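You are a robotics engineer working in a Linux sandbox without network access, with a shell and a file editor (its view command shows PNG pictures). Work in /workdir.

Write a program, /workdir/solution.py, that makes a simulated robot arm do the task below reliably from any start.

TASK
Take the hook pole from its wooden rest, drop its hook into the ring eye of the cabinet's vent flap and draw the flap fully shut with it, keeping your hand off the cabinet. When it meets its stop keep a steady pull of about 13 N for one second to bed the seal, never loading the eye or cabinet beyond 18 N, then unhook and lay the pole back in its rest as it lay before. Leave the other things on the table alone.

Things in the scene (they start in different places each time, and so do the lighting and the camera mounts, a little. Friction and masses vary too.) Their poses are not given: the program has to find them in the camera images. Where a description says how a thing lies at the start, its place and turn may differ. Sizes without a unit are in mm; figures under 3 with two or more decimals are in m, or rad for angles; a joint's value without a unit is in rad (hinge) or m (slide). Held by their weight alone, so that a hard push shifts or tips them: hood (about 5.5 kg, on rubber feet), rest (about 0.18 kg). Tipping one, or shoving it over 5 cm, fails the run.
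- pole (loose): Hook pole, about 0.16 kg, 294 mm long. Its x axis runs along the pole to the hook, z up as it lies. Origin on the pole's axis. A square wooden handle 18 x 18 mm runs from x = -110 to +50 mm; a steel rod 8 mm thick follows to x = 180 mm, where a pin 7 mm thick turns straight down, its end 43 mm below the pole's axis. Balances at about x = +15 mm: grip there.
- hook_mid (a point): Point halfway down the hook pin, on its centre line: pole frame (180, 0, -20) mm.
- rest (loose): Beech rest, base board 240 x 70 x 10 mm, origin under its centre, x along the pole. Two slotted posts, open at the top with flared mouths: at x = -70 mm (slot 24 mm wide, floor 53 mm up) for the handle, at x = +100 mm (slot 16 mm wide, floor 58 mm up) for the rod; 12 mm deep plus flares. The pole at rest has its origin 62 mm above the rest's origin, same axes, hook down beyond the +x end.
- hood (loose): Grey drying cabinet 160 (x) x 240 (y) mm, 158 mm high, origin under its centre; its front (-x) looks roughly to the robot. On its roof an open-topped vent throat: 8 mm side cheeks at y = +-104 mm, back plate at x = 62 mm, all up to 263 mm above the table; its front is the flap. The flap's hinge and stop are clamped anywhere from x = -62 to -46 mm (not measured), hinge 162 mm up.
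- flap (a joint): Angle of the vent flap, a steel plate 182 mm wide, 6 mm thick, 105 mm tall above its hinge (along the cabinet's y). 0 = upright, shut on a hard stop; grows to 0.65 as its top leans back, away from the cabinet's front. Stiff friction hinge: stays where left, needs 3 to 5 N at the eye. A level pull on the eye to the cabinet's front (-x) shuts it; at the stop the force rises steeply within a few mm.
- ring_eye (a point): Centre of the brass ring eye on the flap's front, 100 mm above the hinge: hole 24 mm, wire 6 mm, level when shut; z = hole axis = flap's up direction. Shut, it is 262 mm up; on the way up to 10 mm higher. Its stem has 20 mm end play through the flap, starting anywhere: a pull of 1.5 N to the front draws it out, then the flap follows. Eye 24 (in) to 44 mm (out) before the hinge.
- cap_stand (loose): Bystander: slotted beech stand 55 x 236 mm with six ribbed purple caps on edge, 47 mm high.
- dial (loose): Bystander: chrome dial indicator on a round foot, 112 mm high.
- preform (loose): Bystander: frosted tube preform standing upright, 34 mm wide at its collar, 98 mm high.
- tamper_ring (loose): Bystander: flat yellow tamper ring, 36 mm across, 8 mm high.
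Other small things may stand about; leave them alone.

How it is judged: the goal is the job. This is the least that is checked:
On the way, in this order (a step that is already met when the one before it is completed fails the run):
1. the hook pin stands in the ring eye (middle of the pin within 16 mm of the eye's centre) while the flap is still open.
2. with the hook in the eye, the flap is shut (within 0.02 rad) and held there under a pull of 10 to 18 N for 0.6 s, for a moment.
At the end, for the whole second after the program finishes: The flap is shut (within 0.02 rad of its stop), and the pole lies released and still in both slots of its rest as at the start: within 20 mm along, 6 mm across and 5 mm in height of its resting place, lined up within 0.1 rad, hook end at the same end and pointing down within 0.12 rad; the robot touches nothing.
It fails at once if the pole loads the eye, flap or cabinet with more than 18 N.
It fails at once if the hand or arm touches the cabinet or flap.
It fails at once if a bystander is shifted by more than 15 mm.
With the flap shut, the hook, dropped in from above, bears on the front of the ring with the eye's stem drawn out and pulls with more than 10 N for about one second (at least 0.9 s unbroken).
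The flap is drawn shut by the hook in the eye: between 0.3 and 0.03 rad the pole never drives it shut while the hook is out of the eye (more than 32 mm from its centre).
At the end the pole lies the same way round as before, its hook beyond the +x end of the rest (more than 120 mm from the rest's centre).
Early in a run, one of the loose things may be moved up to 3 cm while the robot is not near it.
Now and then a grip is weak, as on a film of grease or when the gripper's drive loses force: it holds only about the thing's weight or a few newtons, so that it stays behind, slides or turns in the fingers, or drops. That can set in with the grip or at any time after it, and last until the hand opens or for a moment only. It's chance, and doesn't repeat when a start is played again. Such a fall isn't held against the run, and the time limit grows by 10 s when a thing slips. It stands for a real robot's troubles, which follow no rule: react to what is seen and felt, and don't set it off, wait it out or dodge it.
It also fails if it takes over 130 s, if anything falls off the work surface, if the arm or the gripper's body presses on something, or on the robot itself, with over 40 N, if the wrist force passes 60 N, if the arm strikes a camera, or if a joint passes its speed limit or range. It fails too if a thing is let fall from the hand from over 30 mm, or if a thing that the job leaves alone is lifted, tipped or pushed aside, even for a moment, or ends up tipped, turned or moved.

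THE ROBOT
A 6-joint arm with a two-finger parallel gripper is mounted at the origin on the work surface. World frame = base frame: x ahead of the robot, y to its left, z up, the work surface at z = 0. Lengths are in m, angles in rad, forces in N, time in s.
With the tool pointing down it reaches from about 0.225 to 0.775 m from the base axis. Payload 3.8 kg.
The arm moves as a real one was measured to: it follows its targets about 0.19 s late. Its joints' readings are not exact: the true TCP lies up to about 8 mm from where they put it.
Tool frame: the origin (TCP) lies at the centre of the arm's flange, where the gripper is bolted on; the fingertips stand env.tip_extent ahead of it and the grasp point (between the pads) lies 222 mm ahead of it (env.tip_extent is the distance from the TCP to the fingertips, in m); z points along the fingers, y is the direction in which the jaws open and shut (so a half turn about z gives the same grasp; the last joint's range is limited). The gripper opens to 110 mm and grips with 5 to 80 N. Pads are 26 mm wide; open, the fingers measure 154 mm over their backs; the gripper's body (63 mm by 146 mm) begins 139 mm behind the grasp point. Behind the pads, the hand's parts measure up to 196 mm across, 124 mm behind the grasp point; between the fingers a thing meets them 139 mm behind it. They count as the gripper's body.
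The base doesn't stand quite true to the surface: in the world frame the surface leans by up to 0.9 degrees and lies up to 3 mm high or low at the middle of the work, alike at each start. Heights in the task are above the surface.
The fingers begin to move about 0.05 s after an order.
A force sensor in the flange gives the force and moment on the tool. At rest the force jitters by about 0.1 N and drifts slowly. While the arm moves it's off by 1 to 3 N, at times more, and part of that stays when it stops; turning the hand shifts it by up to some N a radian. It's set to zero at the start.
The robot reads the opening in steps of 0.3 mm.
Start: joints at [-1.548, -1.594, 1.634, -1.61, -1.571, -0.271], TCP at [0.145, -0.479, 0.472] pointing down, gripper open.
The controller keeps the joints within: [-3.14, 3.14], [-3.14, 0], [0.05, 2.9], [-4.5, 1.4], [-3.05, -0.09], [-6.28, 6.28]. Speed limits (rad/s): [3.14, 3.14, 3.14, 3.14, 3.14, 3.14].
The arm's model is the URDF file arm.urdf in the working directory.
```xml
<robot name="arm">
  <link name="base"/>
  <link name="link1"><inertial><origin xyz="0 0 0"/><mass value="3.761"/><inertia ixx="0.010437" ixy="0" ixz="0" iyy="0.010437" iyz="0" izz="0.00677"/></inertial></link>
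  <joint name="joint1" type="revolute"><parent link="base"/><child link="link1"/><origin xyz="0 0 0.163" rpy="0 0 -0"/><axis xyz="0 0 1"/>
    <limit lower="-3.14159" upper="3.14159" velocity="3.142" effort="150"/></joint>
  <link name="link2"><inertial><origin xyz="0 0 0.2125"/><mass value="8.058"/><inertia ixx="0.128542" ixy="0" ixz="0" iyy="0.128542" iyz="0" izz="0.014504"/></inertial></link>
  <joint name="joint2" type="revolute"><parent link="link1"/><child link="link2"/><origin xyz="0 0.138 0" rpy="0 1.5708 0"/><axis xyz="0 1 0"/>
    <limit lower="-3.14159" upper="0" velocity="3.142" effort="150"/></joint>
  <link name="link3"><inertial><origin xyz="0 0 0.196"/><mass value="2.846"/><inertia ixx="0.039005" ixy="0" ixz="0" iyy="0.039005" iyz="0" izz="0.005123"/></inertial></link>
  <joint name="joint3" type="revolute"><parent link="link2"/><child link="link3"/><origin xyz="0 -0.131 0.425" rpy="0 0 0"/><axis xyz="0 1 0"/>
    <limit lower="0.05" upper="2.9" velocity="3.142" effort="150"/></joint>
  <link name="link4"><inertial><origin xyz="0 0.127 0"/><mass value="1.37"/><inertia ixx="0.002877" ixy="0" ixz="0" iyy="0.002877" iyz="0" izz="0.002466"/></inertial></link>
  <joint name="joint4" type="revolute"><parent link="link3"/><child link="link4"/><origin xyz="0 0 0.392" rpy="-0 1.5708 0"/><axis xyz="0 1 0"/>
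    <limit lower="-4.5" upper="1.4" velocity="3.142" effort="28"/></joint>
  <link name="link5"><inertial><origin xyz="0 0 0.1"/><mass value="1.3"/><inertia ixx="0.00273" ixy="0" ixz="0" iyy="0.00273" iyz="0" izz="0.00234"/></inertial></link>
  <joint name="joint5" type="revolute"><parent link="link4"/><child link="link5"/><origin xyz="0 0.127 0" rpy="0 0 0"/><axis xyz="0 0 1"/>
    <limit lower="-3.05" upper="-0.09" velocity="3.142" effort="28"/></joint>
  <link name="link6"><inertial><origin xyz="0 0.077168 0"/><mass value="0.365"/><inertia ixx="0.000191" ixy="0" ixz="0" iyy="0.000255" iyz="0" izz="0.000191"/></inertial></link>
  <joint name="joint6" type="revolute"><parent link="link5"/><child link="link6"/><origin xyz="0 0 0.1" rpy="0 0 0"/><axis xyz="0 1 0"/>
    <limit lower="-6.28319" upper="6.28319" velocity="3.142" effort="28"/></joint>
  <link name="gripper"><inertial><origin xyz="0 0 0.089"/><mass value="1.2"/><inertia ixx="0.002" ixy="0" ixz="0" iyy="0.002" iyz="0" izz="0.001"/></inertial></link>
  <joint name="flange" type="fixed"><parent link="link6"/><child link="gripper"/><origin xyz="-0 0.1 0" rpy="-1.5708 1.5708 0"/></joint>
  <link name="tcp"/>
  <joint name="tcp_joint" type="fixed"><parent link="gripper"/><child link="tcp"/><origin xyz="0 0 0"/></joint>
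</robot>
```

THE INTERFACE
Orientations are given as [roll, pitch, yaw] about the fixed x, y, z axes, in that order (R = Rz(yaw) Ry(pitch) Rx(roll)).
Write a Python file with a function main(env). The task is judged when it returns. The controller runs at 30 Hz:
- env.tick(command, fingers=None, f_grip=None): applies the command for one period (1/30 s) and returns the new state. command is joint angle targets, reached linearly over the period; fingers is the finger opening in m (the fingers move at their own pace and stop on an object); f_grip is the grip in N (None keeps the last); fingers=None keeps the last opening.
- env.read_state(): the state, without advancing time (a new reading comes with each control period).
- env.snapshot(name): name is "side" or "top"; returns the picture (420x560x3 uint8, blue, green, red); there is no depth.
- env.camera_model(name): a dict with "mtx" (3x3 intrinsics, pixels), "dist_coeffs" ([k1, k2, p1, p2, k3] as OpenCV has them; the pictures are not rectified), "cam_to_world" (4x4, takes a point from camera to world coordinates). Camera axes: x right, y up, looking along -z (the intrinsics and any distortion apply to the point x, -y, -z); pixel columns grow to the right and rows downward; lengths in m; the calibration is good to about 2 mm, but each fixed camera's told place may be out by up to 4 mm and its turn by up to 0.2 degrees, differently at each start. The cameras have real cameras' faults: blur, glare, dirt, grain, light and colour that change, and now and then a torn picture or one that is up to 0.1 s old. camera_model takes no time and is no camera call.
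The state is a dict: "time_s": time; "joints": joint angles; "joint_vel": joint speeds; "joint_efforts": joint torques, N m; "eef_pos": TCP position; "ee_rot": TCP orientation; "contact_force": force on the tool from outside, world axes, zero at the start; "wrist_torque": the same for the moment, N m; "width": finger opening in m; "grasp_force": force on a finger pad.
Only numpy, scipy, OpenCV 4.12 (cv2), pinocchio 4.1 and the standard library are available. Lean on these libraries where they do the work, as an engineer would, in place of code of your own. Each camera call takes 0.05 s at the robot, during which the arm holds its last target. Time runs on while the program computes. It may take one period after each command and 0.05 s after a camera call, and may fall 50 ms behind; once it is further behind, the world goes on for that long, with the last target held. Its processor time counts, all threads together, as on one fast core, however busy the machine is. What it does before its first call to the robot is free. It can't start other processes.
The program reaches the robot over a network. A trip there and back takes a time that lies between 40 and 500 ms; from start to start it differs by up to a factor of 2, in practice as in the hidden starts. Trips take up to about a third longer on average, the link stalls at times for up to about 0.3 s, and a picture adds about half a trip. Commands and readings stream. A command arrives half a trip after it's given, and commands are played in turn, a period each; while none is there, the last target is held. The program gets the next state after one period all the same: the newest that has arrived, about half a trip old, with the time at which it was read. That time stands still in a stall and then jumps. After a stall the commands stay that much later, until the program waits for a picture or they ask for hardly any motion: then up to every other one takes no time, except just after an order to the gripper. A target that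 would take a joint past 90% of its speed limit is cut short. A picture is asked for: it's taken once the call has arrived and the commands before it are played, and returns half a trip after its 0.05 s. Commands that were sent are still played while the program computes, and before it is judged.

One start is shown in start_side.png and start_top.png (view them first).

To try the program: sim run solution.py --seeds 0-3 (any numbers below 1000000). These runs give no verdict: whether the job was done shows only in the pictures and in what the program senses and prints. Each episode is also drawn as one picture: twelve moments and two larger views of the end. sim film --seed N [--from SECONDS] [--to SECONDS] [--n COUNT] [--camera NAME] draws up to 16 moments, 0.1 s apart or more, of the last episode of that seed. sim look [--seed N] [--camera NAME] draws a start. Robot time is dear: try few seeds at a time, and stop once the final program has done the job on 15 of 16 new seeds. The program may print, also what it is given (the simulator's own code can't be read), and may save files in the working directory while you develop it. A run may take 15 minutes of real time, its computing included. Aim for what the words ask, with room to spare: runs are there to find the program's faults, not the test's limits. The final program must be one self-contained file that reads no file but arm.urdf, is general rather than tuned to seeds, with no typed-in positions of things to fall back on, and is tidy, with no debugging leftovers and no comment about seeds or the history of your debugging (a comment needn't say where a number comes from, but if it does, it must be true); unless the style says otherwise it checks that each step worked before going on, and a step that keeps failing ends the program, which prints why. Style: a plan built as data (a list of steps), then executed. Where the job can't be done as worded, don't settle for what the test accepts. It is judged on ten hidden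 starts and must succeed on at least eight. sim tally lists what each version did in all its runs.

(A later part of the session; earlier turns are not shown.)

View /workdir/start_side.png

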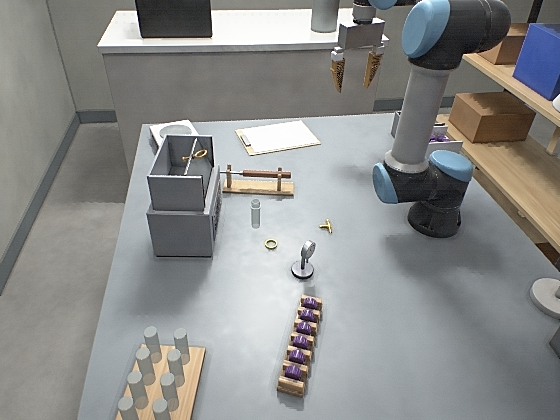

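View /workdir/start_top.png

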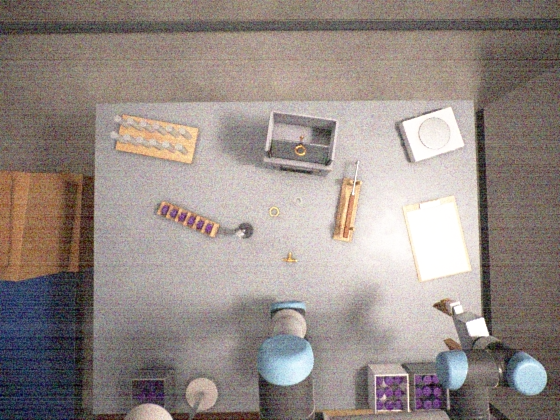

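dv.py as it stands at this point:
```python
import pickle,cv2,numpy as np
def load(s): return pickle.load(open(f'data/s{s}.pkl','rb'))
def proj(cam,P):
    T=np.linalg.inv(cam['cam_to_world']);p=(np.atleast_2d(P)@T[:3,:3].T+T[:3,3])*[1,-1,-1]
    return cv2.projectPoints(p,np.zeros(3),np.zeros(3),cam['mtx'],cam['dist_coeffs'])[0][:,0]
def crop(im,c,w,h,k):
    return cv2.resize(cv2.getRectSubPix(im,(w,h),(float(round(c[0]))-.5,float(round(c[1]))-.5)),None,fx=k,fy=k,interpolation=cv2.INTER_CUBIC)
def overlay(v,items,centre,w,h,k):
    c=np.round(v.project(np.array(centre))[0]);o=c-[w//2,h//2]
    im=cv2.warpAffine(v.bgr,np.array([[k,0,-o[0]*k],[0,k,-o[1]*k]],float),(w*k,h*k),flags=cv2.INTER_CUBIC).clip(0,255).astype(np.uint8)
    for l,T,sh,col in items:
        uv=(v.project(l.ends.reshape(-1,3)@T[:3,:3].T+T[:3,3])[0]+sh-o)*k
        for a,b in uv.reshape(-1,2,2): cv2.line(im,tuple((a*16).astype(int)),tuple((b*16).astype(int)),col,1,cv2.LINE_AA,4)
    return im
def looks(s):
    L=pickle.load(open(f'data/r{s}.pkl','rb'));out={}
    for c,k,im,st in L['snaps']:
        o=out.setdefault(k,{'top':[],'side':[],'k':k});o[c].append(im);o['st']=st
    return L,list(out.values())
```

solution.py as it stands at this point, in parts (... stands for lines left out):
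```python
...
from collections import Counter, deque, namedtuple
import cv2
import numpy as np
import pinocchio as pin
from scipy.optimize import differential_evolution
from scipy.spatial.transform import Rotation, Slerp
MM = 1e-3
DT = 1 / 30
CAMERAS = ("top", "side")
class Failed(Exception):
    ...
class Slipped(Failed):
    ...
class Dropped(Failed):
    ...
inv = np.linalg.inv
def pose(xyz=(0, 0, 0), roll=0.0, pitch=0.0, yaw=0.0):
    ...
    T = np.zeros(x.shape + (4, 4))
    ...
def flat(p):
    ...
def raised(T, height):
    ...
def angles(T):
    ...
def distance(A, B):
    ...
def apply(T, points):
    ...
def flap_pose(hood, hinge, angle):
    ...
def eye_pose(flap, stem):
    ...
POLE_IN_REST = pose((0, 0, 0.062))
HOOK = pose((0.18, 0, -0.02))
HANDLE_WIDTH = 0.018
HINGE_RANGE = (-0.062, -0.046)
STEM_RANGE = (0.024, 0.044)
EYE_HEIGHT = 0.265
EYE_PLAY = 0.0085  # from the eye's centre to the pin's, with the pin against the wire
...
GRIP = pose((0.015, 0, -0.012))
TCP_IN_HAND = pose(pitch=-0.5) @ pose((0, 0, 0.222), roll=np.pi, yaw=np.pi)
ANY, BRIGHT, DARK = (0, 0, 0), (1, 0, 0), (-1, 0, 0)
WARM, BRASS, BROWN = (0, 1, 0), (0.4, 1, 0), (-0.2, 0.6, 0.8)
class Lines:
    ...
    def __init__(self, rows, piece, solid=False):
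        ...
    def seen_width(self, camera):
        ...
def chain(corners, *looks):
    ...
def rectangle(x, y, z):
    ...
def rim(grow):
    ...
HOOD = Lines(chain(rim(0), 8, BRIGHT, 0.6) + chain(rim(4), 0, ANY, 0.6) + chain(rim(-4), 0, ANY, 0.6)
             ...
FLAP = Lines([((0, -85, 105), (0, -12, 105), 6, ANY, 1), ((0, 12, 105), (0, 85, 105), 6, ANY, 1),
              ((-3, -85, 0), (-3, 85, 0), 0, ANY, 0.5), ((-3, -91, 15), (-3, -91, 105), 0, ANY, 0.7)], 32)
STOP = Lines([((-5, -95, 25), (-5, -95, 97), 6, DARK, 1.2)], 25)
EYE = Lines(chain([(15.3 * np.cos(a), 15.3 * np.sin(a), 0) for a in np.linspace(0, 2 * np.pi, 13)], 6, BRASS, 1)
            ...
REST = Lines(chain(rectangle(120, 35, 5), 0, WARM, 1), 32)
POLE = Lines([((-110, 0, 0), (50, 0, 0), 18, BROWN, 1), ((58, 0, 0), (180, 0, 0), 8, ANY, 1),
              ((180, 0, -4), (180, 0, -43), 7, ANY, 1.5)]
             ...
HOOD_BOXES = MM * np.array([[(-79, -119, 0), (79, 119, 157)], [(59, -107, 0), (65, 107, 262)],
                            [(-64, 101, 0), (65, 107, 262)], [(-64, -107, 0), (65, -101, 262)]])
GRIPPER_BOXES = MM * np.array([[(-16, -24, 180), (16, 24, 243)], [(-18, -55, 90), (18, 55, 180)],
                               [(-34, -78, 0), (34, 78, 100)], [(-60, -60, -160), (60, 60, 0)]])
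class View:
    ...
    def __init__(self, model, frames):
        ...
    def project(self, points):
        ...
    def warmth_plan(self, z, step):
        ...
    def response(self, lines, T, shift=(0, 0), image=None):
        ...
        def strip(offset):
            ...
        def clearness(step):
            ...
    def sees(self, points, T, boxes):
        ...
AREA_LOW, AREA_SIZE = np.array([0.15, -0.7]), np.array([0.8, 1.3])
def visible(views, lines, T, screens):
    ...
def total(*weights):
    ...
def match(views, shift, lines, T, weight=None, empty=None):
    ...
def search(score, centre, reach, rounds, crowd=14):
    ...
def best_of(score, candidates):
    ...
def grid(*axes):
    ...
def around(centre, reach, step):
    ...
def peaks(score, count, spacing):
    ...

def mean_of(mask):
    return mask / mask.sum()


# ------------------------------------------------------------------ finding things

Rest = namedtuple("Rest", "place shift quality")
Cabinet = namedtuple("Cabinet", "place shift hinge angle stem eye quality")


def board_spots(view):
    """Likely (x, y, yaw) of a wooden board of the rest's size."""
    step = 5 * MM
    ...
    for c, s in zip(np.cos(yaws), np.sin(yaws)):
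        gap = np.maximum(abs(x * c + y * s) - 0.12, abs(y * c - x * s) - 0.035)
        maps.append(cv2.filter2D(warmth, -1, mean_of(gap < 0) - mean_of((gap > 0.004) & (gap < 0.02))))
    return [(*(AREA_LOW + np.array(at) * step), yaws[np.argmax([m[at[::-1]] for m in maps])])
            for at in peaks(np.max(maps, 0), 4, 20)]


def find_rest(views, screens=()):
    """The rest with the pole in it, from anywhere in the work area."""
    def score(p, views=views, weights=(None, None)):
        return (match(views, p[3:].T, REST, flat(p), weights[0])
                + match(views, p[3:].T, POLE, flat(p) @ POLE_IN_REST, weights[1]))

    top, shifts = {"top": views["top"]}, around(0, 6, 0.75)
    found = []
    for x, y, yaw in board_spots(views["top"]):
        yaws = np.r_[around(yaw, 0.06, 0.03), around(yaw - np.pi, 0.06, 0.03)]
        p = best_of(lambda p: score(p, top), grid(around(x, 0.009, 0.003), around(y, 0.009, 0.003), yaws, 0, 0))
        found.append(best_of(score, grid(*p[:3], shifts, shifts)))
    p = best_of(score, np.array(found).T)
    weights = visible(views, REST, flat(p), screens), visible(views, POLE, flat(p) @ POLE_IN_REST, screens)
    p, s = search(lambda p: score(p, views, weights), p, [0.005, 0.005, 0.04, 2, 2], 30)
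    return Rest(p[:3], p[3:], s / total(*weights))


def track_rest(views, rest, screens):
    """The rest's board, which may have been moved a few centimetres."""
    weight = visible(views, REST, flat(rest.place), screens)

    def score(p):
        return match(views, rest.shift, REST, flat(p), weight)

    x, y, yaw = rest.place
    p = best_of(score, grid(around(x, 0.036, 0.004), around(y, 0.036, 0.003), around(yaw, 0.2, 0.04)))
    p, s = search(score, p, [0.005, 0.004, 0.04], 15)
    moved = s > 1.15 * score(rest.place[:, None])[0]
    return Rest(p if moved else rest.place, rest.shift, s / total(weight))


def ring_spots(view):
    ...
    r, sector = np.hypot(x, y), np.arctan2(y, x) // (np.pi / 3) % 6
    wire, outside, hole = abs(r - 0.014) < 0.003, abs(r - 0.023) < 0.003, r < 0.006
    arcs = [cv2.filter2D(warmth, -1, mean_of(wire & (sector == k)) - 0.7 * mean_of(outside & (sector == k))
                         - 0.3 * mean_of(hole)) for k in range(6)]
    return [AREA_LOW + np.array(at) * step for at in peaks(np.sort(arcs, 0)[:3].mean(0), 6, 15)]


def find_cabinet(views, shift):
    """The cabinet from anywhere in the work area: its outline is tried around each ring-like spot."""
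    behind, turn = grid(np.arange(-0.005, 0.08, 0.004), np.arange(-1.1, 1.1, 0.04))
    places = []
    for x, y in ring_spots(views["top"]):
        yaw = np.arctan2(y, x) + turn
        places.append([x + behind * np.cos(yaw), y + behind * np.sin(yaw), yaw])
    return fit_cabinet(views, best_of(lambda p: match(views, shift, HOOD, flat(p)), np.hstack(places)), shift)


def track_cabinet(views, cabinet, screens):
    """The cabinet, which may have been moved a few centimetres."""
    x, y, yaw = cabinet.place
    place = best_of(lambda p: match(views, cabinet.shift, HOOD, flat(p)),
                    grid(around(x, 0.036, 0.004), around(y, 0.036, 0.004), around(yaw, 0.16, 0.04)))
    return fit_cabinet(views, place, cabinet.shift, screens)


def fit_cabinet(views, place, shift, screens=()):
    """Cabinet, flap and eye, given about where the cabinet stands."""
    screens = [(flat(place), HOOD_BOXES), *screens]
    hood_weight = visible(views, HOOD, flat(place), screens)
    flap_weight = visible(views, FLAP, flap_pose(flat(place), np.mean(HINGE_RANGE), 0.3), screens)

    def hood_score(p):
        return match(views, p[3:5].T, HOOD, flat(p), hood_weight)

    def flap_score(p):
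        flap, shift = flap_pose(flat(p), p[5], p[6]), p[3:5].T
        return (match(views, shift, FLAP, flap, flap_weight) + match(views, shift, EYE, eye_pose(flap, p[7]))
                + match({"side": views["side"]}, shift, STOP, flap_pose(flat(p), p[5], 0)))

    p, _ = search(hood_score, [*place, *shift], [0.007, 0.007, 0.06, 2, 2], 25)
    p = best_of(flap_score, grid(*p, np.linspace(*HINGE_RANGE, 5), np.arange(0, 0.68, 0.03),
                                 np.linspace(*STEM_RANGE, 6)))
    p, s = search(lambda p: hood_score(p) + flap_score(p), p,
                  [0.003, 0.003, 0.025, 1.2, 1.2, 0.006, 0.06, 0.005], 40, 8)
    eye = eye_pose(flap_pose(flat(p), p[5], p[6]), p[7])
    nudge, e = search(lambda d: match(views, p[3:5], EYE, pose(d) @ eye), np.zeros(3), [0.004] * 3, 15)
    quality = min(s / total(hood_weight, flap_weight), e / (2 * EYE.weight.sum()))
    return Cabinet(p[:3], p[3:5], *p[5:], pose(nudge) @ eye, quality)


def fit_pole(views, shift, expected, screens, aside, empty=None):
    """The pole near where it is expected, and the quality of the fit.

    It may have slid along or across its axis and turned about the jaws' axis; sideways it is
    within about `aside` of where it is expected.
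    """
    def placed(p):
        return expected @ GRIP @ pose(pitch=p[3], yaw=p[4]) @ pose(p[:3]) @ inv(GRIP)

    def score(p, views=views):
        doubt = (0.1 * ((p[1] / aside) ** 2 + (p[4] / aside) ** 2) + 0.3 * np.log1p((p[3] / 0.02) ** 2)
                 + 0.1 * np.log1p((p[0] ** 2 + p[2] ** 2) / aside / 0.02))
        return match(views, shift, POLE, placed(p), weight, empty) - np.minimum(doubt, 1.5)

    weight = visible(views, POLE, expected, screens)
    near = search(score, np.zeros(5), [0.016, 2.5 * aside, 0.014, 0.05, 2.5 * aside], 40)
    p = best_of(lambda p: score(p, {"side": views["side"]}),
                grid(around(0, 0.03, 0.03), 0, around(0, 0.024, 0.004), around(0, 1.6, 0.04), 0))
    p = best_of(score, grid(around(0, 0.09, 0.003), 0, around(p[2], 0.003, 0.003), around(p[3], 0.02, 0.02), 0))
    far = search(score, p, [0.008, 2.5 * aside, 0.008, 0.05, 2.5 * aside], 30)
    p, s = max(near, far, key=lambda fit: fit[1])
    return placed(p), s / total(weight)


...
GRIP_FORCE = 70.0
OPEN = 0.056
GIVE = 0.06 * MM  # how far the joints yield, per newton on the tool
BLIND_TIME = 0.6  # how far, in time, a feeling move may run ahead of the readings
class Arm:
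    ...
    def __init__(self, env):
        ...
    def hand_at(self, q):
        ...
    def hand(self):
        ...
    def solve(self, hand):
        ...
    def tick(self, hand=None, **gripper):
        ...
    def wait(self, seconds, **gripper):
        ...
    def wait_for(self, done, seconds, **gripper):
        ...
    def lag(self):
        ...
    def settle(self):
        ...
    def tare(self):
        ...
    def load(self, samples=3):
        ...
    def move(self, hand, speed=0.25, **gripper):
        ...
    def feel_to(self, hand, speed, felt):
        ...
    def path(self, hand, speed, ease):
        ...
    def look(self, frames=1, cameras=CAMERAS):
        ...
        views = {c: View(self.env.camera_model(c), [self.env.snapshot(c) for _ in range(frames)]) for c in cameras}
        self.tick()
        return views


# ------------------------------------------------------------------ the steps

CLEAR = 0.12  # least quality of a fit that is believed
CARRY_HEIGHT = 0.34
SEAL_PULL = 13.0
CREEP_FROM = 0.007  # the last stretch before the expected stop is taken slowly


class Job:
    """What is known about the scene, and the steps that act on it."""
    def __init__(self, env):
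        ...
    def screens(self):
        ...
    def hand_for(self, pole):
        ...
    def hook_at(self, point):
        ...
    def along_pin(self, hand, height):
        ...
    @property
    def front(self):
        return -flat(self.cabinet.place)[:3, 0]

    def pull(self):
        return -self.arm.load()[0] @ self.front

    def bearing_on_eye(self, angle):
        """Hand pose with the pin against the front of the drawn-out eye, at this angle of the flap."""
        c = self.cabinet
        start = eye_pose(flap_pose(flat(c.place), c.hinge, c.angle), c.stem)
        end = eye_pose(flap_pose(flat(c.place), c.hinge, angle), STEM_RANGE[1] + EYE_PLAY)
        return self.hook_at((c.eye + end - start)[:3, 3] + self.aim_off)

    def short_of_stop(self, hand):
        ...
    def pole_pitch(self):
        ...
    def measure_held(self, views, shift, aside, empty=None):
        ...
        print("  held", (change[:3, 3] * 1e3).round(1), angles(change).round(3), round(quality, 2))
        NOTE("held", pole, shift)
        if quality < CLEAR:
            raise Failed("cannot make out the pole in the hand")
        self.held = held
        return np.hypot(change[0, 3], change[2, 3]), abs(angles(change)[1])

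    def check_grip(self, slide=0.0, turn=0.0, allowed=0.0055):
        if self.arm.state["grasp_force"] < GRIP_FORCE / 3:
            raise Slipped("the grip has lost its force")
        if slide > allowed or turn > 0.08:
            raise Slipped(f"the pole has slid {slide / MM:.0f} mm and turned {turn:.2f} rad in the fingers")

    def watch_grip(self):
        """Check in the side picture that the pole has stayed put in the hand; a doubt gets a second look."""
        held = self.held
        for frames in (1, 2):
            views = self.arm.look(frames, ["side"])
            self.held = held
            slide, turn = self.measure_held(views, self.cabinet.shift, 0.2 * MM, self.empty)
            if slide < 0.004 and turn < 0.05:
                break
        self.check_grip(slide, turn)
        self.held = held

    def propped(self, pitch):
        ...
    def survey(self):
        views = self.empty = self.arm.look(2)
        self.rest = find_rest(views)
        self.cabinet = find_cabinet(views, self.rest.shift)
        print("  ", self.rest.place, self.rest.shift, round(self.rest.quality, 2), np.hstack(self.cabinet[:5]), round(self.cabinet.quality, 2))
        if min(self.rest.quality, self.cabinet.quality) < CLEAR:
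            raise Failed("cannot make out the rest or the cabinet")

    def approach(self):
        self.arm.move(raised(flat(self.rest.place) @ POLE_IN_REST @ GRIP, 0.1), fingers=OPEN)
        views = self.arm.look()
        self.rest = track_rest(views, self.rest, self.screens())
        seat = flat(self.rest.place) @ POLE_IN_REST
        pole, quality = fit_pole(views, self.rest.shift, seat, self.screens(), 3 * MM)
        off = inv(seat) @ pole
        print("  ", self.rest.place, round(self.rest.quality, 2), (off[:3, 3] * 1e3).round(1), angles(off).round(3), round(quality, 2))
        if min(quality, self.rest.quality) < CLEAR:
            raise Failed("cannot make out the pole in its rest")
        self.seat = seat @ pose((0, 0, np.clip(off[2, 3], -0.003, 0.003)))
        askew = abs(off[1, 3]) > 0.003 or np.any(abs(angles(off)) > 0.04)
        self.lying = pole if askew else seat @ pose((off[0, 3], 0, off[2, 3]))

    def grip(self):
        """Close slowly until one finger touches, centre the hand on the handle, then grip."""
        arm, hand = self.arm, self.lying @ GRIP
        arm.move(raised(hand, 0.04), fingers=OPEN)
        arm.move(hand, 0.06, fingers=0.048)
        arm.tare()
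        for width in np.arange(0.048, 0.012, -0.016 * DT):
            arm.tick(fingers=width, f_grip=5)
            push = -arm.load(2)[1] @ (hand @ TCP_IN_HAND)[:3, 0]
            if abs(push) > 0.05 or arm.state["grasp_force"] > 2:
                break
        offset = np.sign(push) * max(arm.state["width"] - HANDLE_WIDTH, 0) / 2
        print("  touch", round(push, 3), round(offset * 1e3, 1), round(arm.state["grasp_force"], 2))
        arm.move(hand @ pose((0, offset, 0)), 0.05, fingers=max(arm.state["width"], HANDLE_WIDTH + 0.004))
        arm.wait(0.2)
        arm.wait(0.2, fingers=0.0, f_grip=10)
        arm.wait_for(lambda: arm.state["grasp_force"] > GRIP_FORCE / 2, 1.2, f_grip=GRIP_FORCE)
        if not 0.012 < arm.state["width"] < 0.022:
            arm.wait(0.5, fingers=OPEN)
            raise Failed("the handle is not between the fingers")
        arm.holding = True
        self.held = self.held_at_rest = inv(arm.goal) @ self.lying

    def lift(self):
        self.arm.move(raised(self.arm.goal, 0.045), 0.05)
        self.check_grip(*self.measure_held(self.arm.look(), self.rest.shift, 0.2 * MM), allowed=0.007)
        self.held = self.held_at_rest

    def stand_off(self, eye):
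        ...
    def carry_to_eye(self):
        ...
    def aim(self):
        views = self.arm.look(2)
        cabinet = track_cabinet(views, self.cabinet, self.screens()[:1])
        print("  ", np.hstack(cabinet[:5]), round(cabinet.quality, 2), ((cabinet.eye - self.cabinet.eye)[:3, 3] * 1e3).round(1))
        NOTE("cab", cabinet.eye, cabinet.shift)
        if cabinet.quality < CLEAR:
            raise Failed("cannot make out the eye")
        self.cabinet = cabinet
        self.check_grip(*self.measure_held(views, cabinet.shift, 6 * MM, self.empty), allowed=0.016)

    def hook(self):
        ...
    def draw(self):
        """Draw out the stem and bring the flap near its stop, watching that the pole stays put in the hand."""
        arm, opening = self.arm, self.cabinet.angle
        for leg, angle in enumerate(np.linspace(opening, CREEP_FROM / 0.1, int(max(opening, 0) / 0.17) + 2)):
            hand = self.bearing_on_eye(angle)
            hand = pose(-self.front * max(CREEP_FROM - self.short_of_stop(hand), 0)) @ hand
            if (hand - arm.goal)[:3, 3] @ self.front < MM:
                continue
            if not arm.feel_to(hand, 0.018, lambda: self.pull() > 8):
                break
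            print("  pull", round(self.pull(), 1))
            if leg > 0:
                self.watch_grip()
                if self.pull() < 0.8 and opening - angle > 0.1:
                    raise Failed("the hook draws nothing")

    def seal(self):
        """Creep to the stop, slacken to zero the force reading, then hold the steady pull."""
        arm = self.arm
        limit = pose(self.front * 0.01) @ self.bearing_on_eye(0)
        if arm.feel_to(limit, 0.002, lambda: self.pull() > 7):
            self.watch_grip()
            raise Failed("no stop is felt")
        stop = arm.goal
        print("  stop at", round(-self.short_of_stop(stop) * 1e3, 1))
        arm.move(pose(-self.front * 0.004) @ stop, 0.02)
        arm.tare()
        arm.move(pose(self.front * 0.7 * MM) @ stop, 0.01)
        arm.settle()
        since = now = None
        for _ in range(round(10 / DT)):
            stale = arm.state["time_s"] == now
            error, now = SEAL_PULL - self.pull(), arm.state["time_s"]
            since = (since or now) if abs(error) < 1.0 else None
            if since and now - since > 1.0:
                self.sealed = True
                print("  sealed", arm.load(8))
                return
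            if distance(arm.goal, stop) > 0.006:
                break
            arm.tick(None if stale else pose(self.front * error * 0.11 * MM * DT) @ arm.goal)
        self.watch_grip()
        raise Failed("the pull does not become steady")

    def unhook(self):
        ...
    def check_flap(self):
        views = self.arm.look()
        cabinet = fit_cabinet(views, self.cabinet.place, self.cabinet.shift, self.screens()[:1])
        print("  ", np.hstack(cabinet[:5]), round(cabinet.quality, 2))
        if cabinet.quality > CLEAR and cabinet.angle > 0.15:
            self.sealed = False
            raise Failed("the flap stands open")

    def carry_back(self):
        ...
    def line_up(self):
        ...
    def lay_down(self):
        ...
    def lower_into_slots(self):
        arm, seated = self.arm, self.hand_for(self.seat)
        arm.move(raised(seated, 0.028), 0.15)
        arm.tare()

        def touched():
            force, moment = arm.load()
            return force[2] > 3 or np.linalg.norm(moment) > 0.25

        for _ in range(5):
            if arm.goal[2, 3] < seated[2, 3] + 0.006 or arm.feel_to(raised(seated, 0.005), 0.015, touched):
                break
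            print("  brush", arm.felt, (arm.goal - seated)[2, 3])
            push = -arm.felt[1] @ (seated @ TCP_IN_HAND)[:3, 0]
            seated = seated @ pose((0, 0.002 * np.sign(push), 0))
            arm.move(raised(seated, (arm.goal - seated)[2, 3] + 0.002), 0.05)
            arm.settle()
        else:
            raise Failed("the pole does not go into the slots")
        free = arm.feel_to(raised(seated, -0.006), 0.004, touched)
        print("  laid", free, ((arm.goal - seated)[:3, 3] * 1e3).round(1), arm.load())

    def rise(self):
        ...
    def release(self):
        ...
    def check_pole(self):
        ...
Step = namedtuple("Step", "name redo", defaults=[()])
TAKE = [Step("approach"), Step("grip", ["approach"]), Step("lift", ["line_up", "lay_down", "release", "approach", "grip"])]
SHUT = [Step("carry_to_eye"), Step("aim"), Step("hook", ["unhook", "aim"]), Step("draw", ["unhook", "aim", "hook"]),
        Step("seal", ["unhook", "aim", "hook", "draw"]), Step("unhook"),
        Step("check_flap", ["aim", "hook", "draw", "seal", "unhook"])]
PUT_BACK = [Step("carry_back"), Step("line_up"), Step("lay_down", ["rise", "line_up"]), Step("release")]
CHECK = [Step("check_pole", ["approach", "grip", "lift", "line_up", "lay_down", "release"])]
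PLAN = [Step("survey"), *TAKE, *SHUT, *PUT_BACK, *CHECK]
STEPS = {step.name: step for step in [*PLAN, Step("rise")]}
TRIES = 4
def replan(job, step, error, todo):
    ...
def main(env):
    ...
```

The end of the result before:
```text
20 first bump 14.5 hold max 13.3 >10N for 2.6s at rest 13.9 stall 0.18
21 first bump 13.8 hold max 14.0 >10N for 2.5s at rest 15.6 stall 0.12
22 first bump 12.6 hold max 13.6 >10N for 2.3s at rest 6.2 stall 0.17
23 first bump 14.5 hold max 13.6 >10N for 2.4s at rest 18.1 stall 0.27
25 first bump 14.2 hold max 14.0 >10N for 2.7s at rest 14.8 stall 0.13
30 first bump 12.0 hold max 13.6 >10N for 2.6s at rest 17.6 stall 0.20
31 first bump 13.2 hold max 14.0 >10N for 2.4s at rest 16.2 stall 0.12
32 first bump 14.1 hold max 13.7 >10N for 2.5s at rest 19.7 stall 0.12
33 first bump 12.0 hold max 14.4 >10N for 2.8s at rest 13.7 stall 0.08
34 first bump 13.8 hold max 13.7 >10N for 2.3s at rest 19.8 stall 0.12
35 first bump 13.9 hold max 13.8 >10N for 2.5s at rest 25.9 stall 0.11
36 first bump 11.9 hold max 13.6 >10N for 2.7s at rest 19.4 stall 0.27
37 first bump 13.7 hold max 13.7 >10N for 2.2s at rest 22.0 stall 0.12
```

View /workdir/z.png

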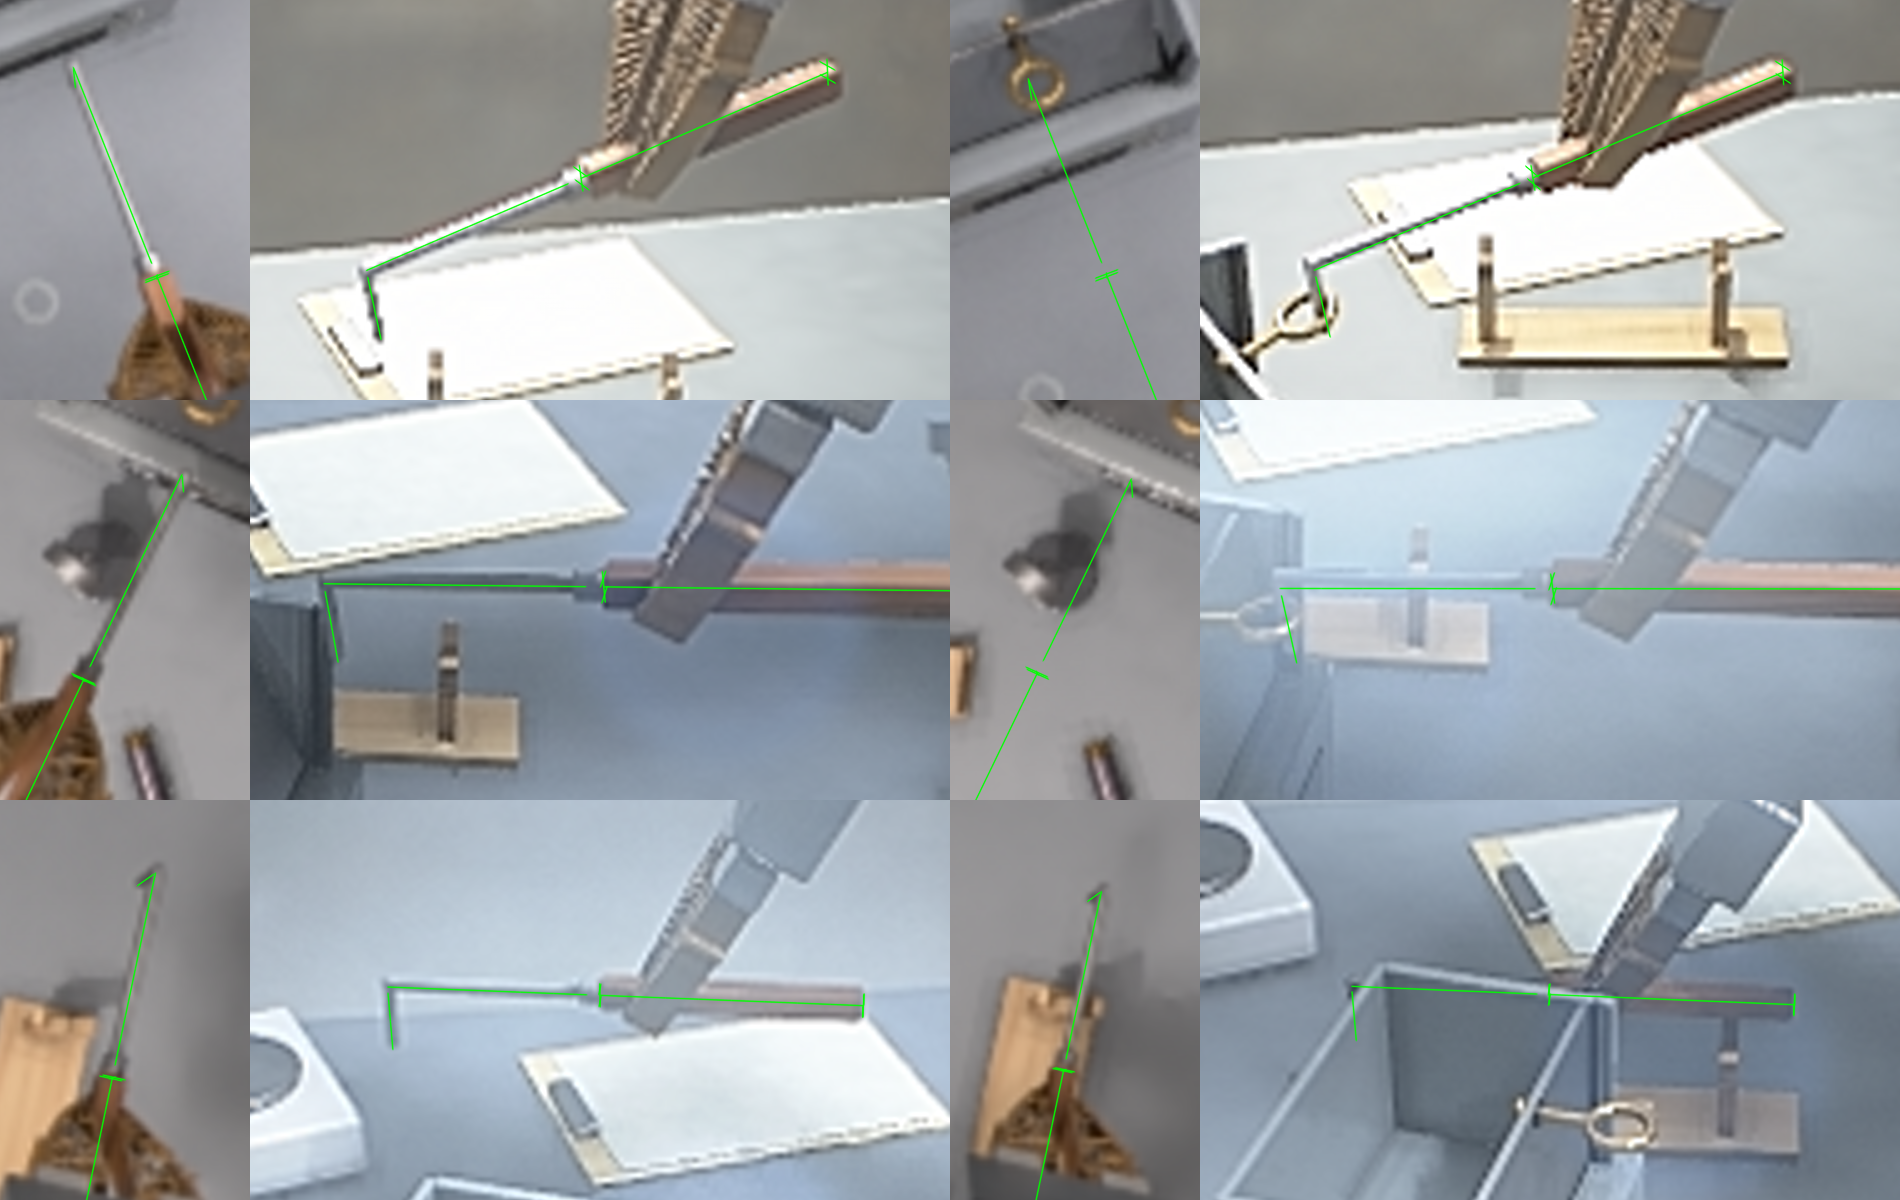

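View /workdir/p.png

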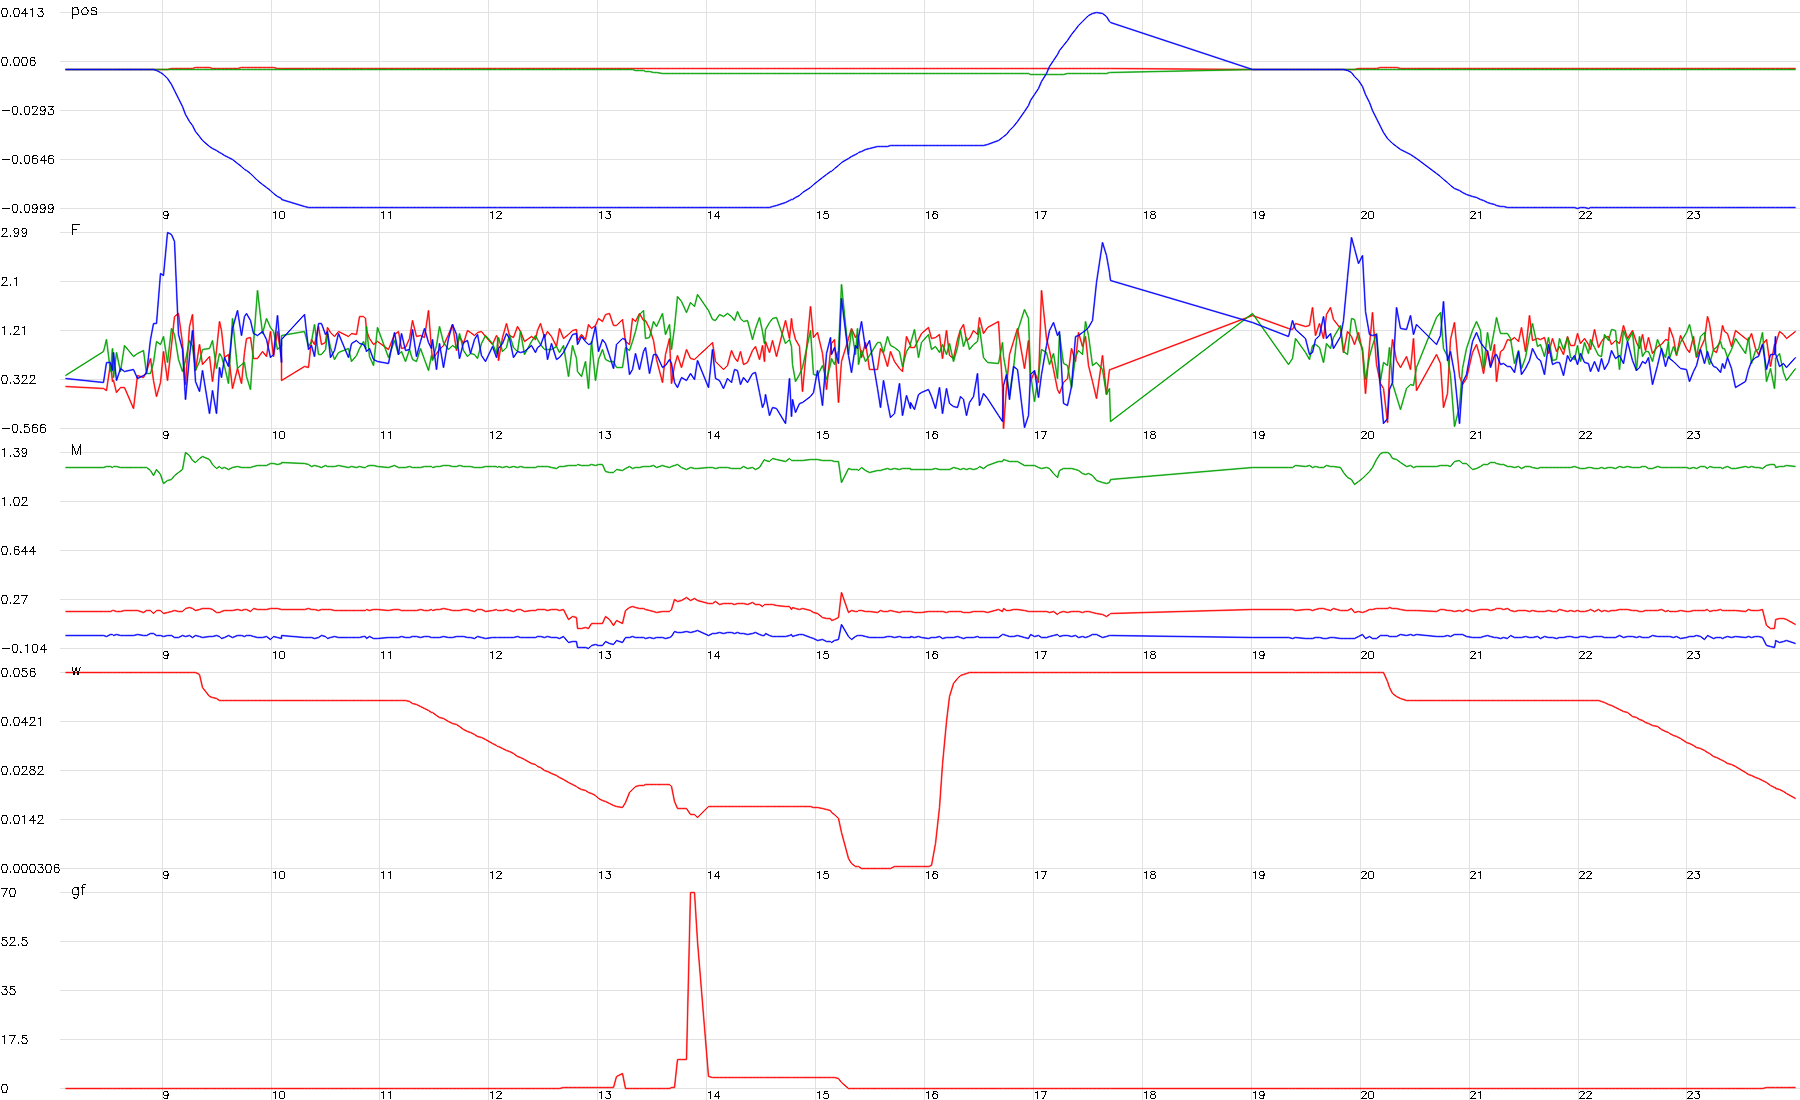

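```bash
cd /workdir; python3 - <<'E'
s=open('solution.py').read()
def rep(a,b):
    global s
    assert s.count(a)==1,(s.count(a),a); s=s.replace(a,b)
def block(a,b,new):
    global s
    i=s.index(a);j=s.index(b,i);s=s[:i]+new+s[j:]
block("def find_rest","def track_rest",'''def find_rest(views, lead):
    """The rest with the pole in it, from anywhere in the work area; the lead camera offers the spots."""
    def score(p, views=views, weights=(None, None)):
        return (match(views, p[3:].T, REST, flat(p), weights[0])
                + match(views, p[3:].T, POLE, flat(p) @ POLE_IN_REST, weights[1]))

    shifts = around(0, 6, 0.75)
    found = []
    for x, y, yaw in board_spots(views[lead]):
        yaws = np.r_[around(yaw, 0.06, 0.03), around(yaw - np.pi, 0.06, 0.03)]
        p = best_of(lambda p: score(p, {lead: views[lead]}),
                    grid(around(x, 0.009, 0.003), around(y, 0.009, 0.003), yaws, 0, 0))
        found.append(best_of(score, grid(*p[:3], shifts, shifts)))
    p, s = search(lambda p: score(p) - 0.01 * (p[3:] ** 2).sum(0), best_of(score, np.array(found).T),
                  [0.006, 0.006, 0.04, 2, 2], 30)
    return Rest(p[:3], p[3:], s / (2 * (REST.weight.sum() + POLE.weight.sum())))


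'''.replace(", weights=(None, None)","").replace(", weights[0])",")").replace(", weights[1])",")").replace('''(match(views, p[3:].T, REST, flat(p))
                + match(views, p[3:].T, POLE, flat(p) @ POLE_IN_REST))''',"match(views, p[3:].T, REST, flat(p)) + match(views, p[3:].T, POLE, flat(p) @ POLE_IN_REST)"))
rep("def find_cabinet(views, shift):","def find_cabinet(views, lead, shift):")
rep('ring_spots(views["top"])','ring_spots(views[lead])')
rep('''    return fit_cabinet(views, best_of(lambda p: match(views, shift, HOOD, flat(p)), np.hstack(places)), shift)''',
'''    place = best_of(lambda p: match(views, shift, HOOD, flat(p)), np.hstack(places))
    return fit_cabinet(views, hood_near(views, shift, place, 0.016), shift, HINGE_RANGE)''')
block("def track_cabinet","    screens = [(flat(place)",'''def hood_near(views, shift, place, reach):
    x, y, yaw = place
    return best_of(lambda p: match(views, shift, HOOD, flat(p)),
                   grid(around(x, reach, 0.004), around(y, reach, 0.004), around(yaw, 4.5 * reach, 0.04)))


def track_cabinet(views, cabinet, screens, reach):
    """The cabinet again. It may have been moved by up to `reach`, but its hinge stays clamped."""
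    place = hood_near(views, cabinet.shift, cabinet.place, reach)
    return fit_cabinet(views, place, cabinet.shift, (cabinet.hinge - MM, cabinet.hinge + MM), screens)


def fit_cabinet(views, place, shift, hinge_range, screens=()):
    """Cabinet, flap and eye, given about where the cabinet stands."""
''')
rep("np.mean(HINGE_RANGE)","np.mean(hinge_range)");rep("np.linspace(*HINGE_RANGE, 5)","np.linspace(*hinge_range, 5)")
rep("1.2, 1.2, 0.006, 0.06","1.2, 1.2, np.ptp(hinge_range) / 4, 0.06")
rep('''        self.rest = find_rest(views)
        self.cabinet = find_cabinet(views, self.rest.shift)
''','''        self.rest = clearest(lambda lead: find_rest(views, lead))
        self.cabinet = clearest(lambda lead: find_cabinet(views, lead, self.rest.shift))
''')
rep('''def fit_pole(''','''def clearest(find):
    """Search with the top camera leading; unless that is convincing, also with the side camera."""
    first = find("top")
    return first if first.quality > SURE else max(first, find("side"), key=lambda found: found.quality)


def fit_pole(''')
rep("CLEAR = 0.12  # least quality of a fit that is believed\n","")
rep('''Rest = namedtuple''','''CLEAR, SURE = 0.12, 0.22  # qualities of a fit: enough to act on, enough to search no further

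Rest = namedtuple''')
rep("self.screens()[:1])\n        print(\"  \", np.hstack(cabinet[:5]), round(cabinet.quality, 2), ((","self.screens()[:1], 0.036)\n        print(\"  \", np.hstack(cabinet[:5]), round(cabinet.quality, 2), ((")
rep("fit_cabinet(views, self.cabinet.place, self.cabinet.shift, self.screens()[:1])","track_cabinet(views, self.cabinet, self.screens()[:1], 0.0)")
rep("cabinet.angle > 0.15","cabinet.angle > 0.12")
rep("if slide < 0.004 and turn < 0.05:","if slide < 0.006 and turn < 0.06:")
rep("allowed=0.0055","allowed=0.007")
rep("self.rest.shift, 0.2 * MM), allowed=0.007)","self.rest.shift, 0.2 * MM))")
rep('''    def bearing_on_eye''','''    def taut(self, force):
        self.check_grip()
        return self.pull() > force

    def bearing_on_eye''')
rep("lambda: self.pull() > 8","lambda: self.taut(8)");rep("0.002, lambda: self.pull() > 7","0.0017, lambda: self.taut(7)")
rep("raised(seated, -0.006), 0.004","raised(seated, -0.006), 0.0025")
rep('''        for width in np.arange(0.048, 0.012, -0.016 * DT):''','''        offset = 0.0
        for width in np.arange(0.048, 0.010, -0.016 * DT):''')
rep('''            if abs(push) > 0.05 or arm.state["grasp_force"] > 2:
                break
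        offset = np.sign(push) * max(arm.state["width"] - HANDLE_WIDTH, 0) / 2
''','''            if abs(push) > 0.05 or arm.state["grasp_force"] > 2:
                offset = np.sign(push) * max(arm.state["width"] - HANDLE_WIDTH, 0) / 2
                break
''')
rep('''        if not 0.012 < arm.state["width"] < 0.022:
            arm.wait(0.5, fingers=OPEN)
            raise Failed("the handle is not between the fingers")''','''        if not 0.011 < arm.state["width"] < 0.022 or arm.state["grasp_force"] < GRIP_FORCE / 2:
            arm.wait(0.5, fingers=OPEN)
            raise Failed("the fingers have no firm hold of the handle")''')
rep('''        if min(quality, self.rest.quality) < CLEAR:
            raise Failed("cannot make out the pole in its rest")''','''        if quality < CLEAR or np.any(abs(off[:3, 3]) > (0.045, 0.01, 0.025)) or abs(angles(off)[1]) > 0.3:
            raise Failed("the pole is not to be seen in its rest")''')
rep("    moved = s > 1.15 * score(rest.place[:, None])[0]","    moved = s > max(1.15 * score(rest.place[:, None])[0], CLEAR * total(weight))")
open('solution.py','w').write(s)
E
cat > t9.py <<'E'
from dv import *; from solution import *; import sys,time,glob
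from multiprocessing import Pool
np.set_printoptions(precision=1,suppress=True,linewidth=200);cv2.setNumThreads(1)
def one(f):
    d=pickle.load(open(f,'rb'))
    if 'snaps' in d: im={c:[x[2] for x in d['snaps'][:4] if x[0]==c] for c in CAMERAS}
    else: im={c:d['im'][c][:2] for c in CAMERAS}
    o=f[5:-4].ljust(4);ref=None
    for g in ((1,1),(.15,1),(.01,1),(1,.15)):
        V={c:View(d['cam'][c],[(255-(255-i.astype(float))*k).round() for i in im[c]]) for c,k in zip(CAMERAS,g)}
        R=clearest(lambda l:find_rest(V,l));C=clearest(lambda l:find_cabinet(V,l,R.shift))
        v=np.r_[R.place[:2],C.eye[:3,3],C.hinge]*1e3
        if ref is None: ref=v;o+=' %.2f %.2f h%.0f'%(R.quality,C.quality,C.hinge*1e3)
        else: o+=' | R%5.1f %.2f E%5.1f h%4.1f %.2f'%(np.linalg.norm((v-ref)[:2]),R.quality,np.linalg.norm((v-ref)[2:5]),(v-ref)[5],C.quality)
    return o
if __name__=='__main__':
    for o in Pool(4).map(one,sorted(glob.glob('data/s*.pkl')+glob.glob('data/r[23]?.pkl'))): print(o)
E
export OMP_NUM_THREADS=1 OPENBLAS_NUM_THREADS=1; python3 t9.py
```

```text
r20  0.26 0.35 h-55 | R  0.8 0.15 E  0.7 h 0.4 0.21 | R  3.9 0.14 E  4.4 h 0.1 0.17 | R  0.1 0.15 E  0.3 h-0.6 0.22
r21  0.28 0.36 h-54 | R  0.7 0.17 E  0.5 h-0.1 0.22 | R  9.2 0.15 E  4.6 h-0.3 0.17 | R  0.8 0.16 E  0.1 h-0.1 0.24
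r22  0.30 0.32 h-57 | R  0.5 0.18 E  0.6 h-0.1 0.17 | R  2.3 0.15 E  0.8 h 0.0 0.13 | R  0.2 0.18 E  0.7 h-0.6 0.23
r23  0.30 0.34 h-53 | R  1.9 0.20 E  0.2 h 0.1 0.20 | R  7.3 0.18 E  2.2 h-0.0 0.16 | R  0.8 0.16 E  0.2 h-1.2 0.24
r24  0.32 0.31 h-53 | R  1.5 0.19 E  0.5 h 0.5 0.19 | R  6.0 0.16 E  2.8 h 0.4 0.17 | R  0.2 0.19 E  0.2 h-0.5 0.18
r25  0.28 0.31 h-62 | R  0.9 0.18 E  0.9 h-0.1 0.18 | R  9.5 0.15 E  1.0 h-0.0 0.14 | R  0.1 0.16 E  0.5 h-1.5 0.21
r30  0.28 0.26 h-52 | R  1.5 0.15 E  2.0 h 0.1 0.12 | R  4.7 0.13 E 13.8 h 1.0 0.06 | R  0.1 0.18 E  0.9 h 0.3 0.19
r31  0.24 0.29 h-51 | R  2.0 0.14 E  0.5 h 0.4 0.17 | R  6.6 0.12 E 19.7 h-0.9 0.14 | R  0.1 0.14 E  0.1 h-0.2 0.18
r32  0.25 0.27 h-52 | R  0.5 0.15 E  0.8 h 0.2 0.18 | R  5.3 0.13 E  3.9 h-0.0 0.16 | R  0.2 0.15 E  0.4 h-0.2 0.15
r33  0.20 0.26 h-52 | R  0.9 0.08 E  0.2 h 1.4 0.14 | R  1.8 0.06 E  5.1 h-0.1 0.11 | R  0.1 0.15 E  0.2 h-0.7 0.18
r34  0.30 0.27 h-53 | R  1.8 0.18 E  0.8 h 0.6 0.14 | R  5.4 0.16 E  1.6 h 1.0 0.12 | R  1.0 0.18 E  2.5 h-0.9 0.19
r35  0.29 0.24 h-59 | R  1.3 0.18 E  0.3 h 0.1 0.12 | R  5.0 0.16 E  5.0 h 4.4 0.10 | R  0.5 0.16 E  0.6 h-0.6 0.17
r36  0.30 0.35 h-54 | R  0.5 0.19 E  0.3 h 0.1 0.20 | R  2.9 0.17 E  4.1 h-0.5 0.15 | R  0.2 0.16 E  0.6 h 0.1 0.25
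r37  0.30 0.27 h-57 | R  0.2 0.18 E  0.5 h-0.0 0.14 | R  2.6 0.15 E  2.5 h 0.1 0.11 | R  0.5 0.18 E  1.6 h 0.0 0.18
s0   0.27 0.27 h-48 | R  0.3 0.15 E  0.3 h 0.1 0.16 | R  1.5 0.12 E  5.8 h-0.6 0.14 | R  0.0 0.17 E  0.3 h-0.5 0.16
s1   0.27 0.31 h-55 | R  0.4 0.16 E  1.4 h 2.4 0.19 | R  5.7 0.14 E  9.6 h 2.0 0.16 | R  0.1 0.16 E  1.2 h-0.5 0.18
s10  0.29 0.36 h-53 | R  0.7 0.17 E  1.1 h 0.2 0.22 | R  3.5 0.15 E  4.4 h 0.1 0.18 | R  0.2 0.17 E  0.3 h-0.7 0.22
s11  0.23 0.29 h-58 | R  0.7 0.17 E  0.3 h-0.0 0.20 | R  7.3 0.16 E  3.2 h-0.4 0.18 | R  0.7 0.11 E  0.9 h-0.2 0.16
s12  0.33 0.35 h-55 | R  1.2 0.21 E  0.2 h-0.1 0.22 | R  2.7 0.18 E  3.3 h-0.2 0.19 | R  0.3 0.19 E  0.8 h-0.9 0.21
s13  0.29 0.30 h-60 | R  0.2 0.18 E  1.6 h 0.6 0.18 | R  0.6 0.16 E  2.1 h 0.4 0.16 | R  0.4 0.17 E  0.4 h-1.1 0.18
s2   0.25 0.37 h-54 | R  0.3 0.12 E  0.1 h 0.7 0.22 | R 19.3 0.10 E  1.4 h 0.9 0.18 | R  0.2 0.18 E  0.5 h-1.1 0.24
s3   0.28 0.37 h-61 | R  0.8 0.16 E  0.5 h 0.9 0.23 | R 12.0 0.14 E  1.5 h 1.8 0.18 | R  0.5 0.18 E  0.5 h-0.9 0.23
s4   0.29 0.23 h-52 | R  1.5 0.18 E500.8 h 4.0 0.15 | R  9.6 0.15 E498.7 h 4.0 0.14 | R  0.3 0.17 E  1.9 h-1.2 0.16
s5   0.27 0.31 h-62 | R  1.1 0.15 E  0.6 h 2.9 0.16 | R 18.4 0.13 E  6.6 h 4.4 0.13 | R  0.3 0.17 E  1.0 h 0.8 0.21
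s6   0.29 0.29 h-45 | R  0.3 0.18 E  0.9 h 2.7 0.20 | R  3.2 0.15 E  7.9 h 0.6 0.18 | R  0.1 0.17 E  0.5 h-1.7 0.15
s7   0.30 0.35 h-60 | R  1.3 0.18 E  1.0 h-0.2 0.23 | R  0.2 0.16 E  0.8 h-0.1 0.18 | R  0.0 0.17 E  0.4 h-0.4 0.22
s8   0.30 0.33 h-48 | R  1.1 0.19 E  1.1 h 2.8 0.20 | R  0.7 0.17 E 13.8 h 2.5 0.18 | R  0.2 0.17 E  0.2 h-1.7 0.20
s9   0.27 0.27 h-50 | R  0.6 0.17 E  0.9 h 0.8 0.17 | R  1.9 0.15 E  3.1 h 0.6 0.14 | R  0.1 0.16 E  0.4 h-0.7 0.17
```

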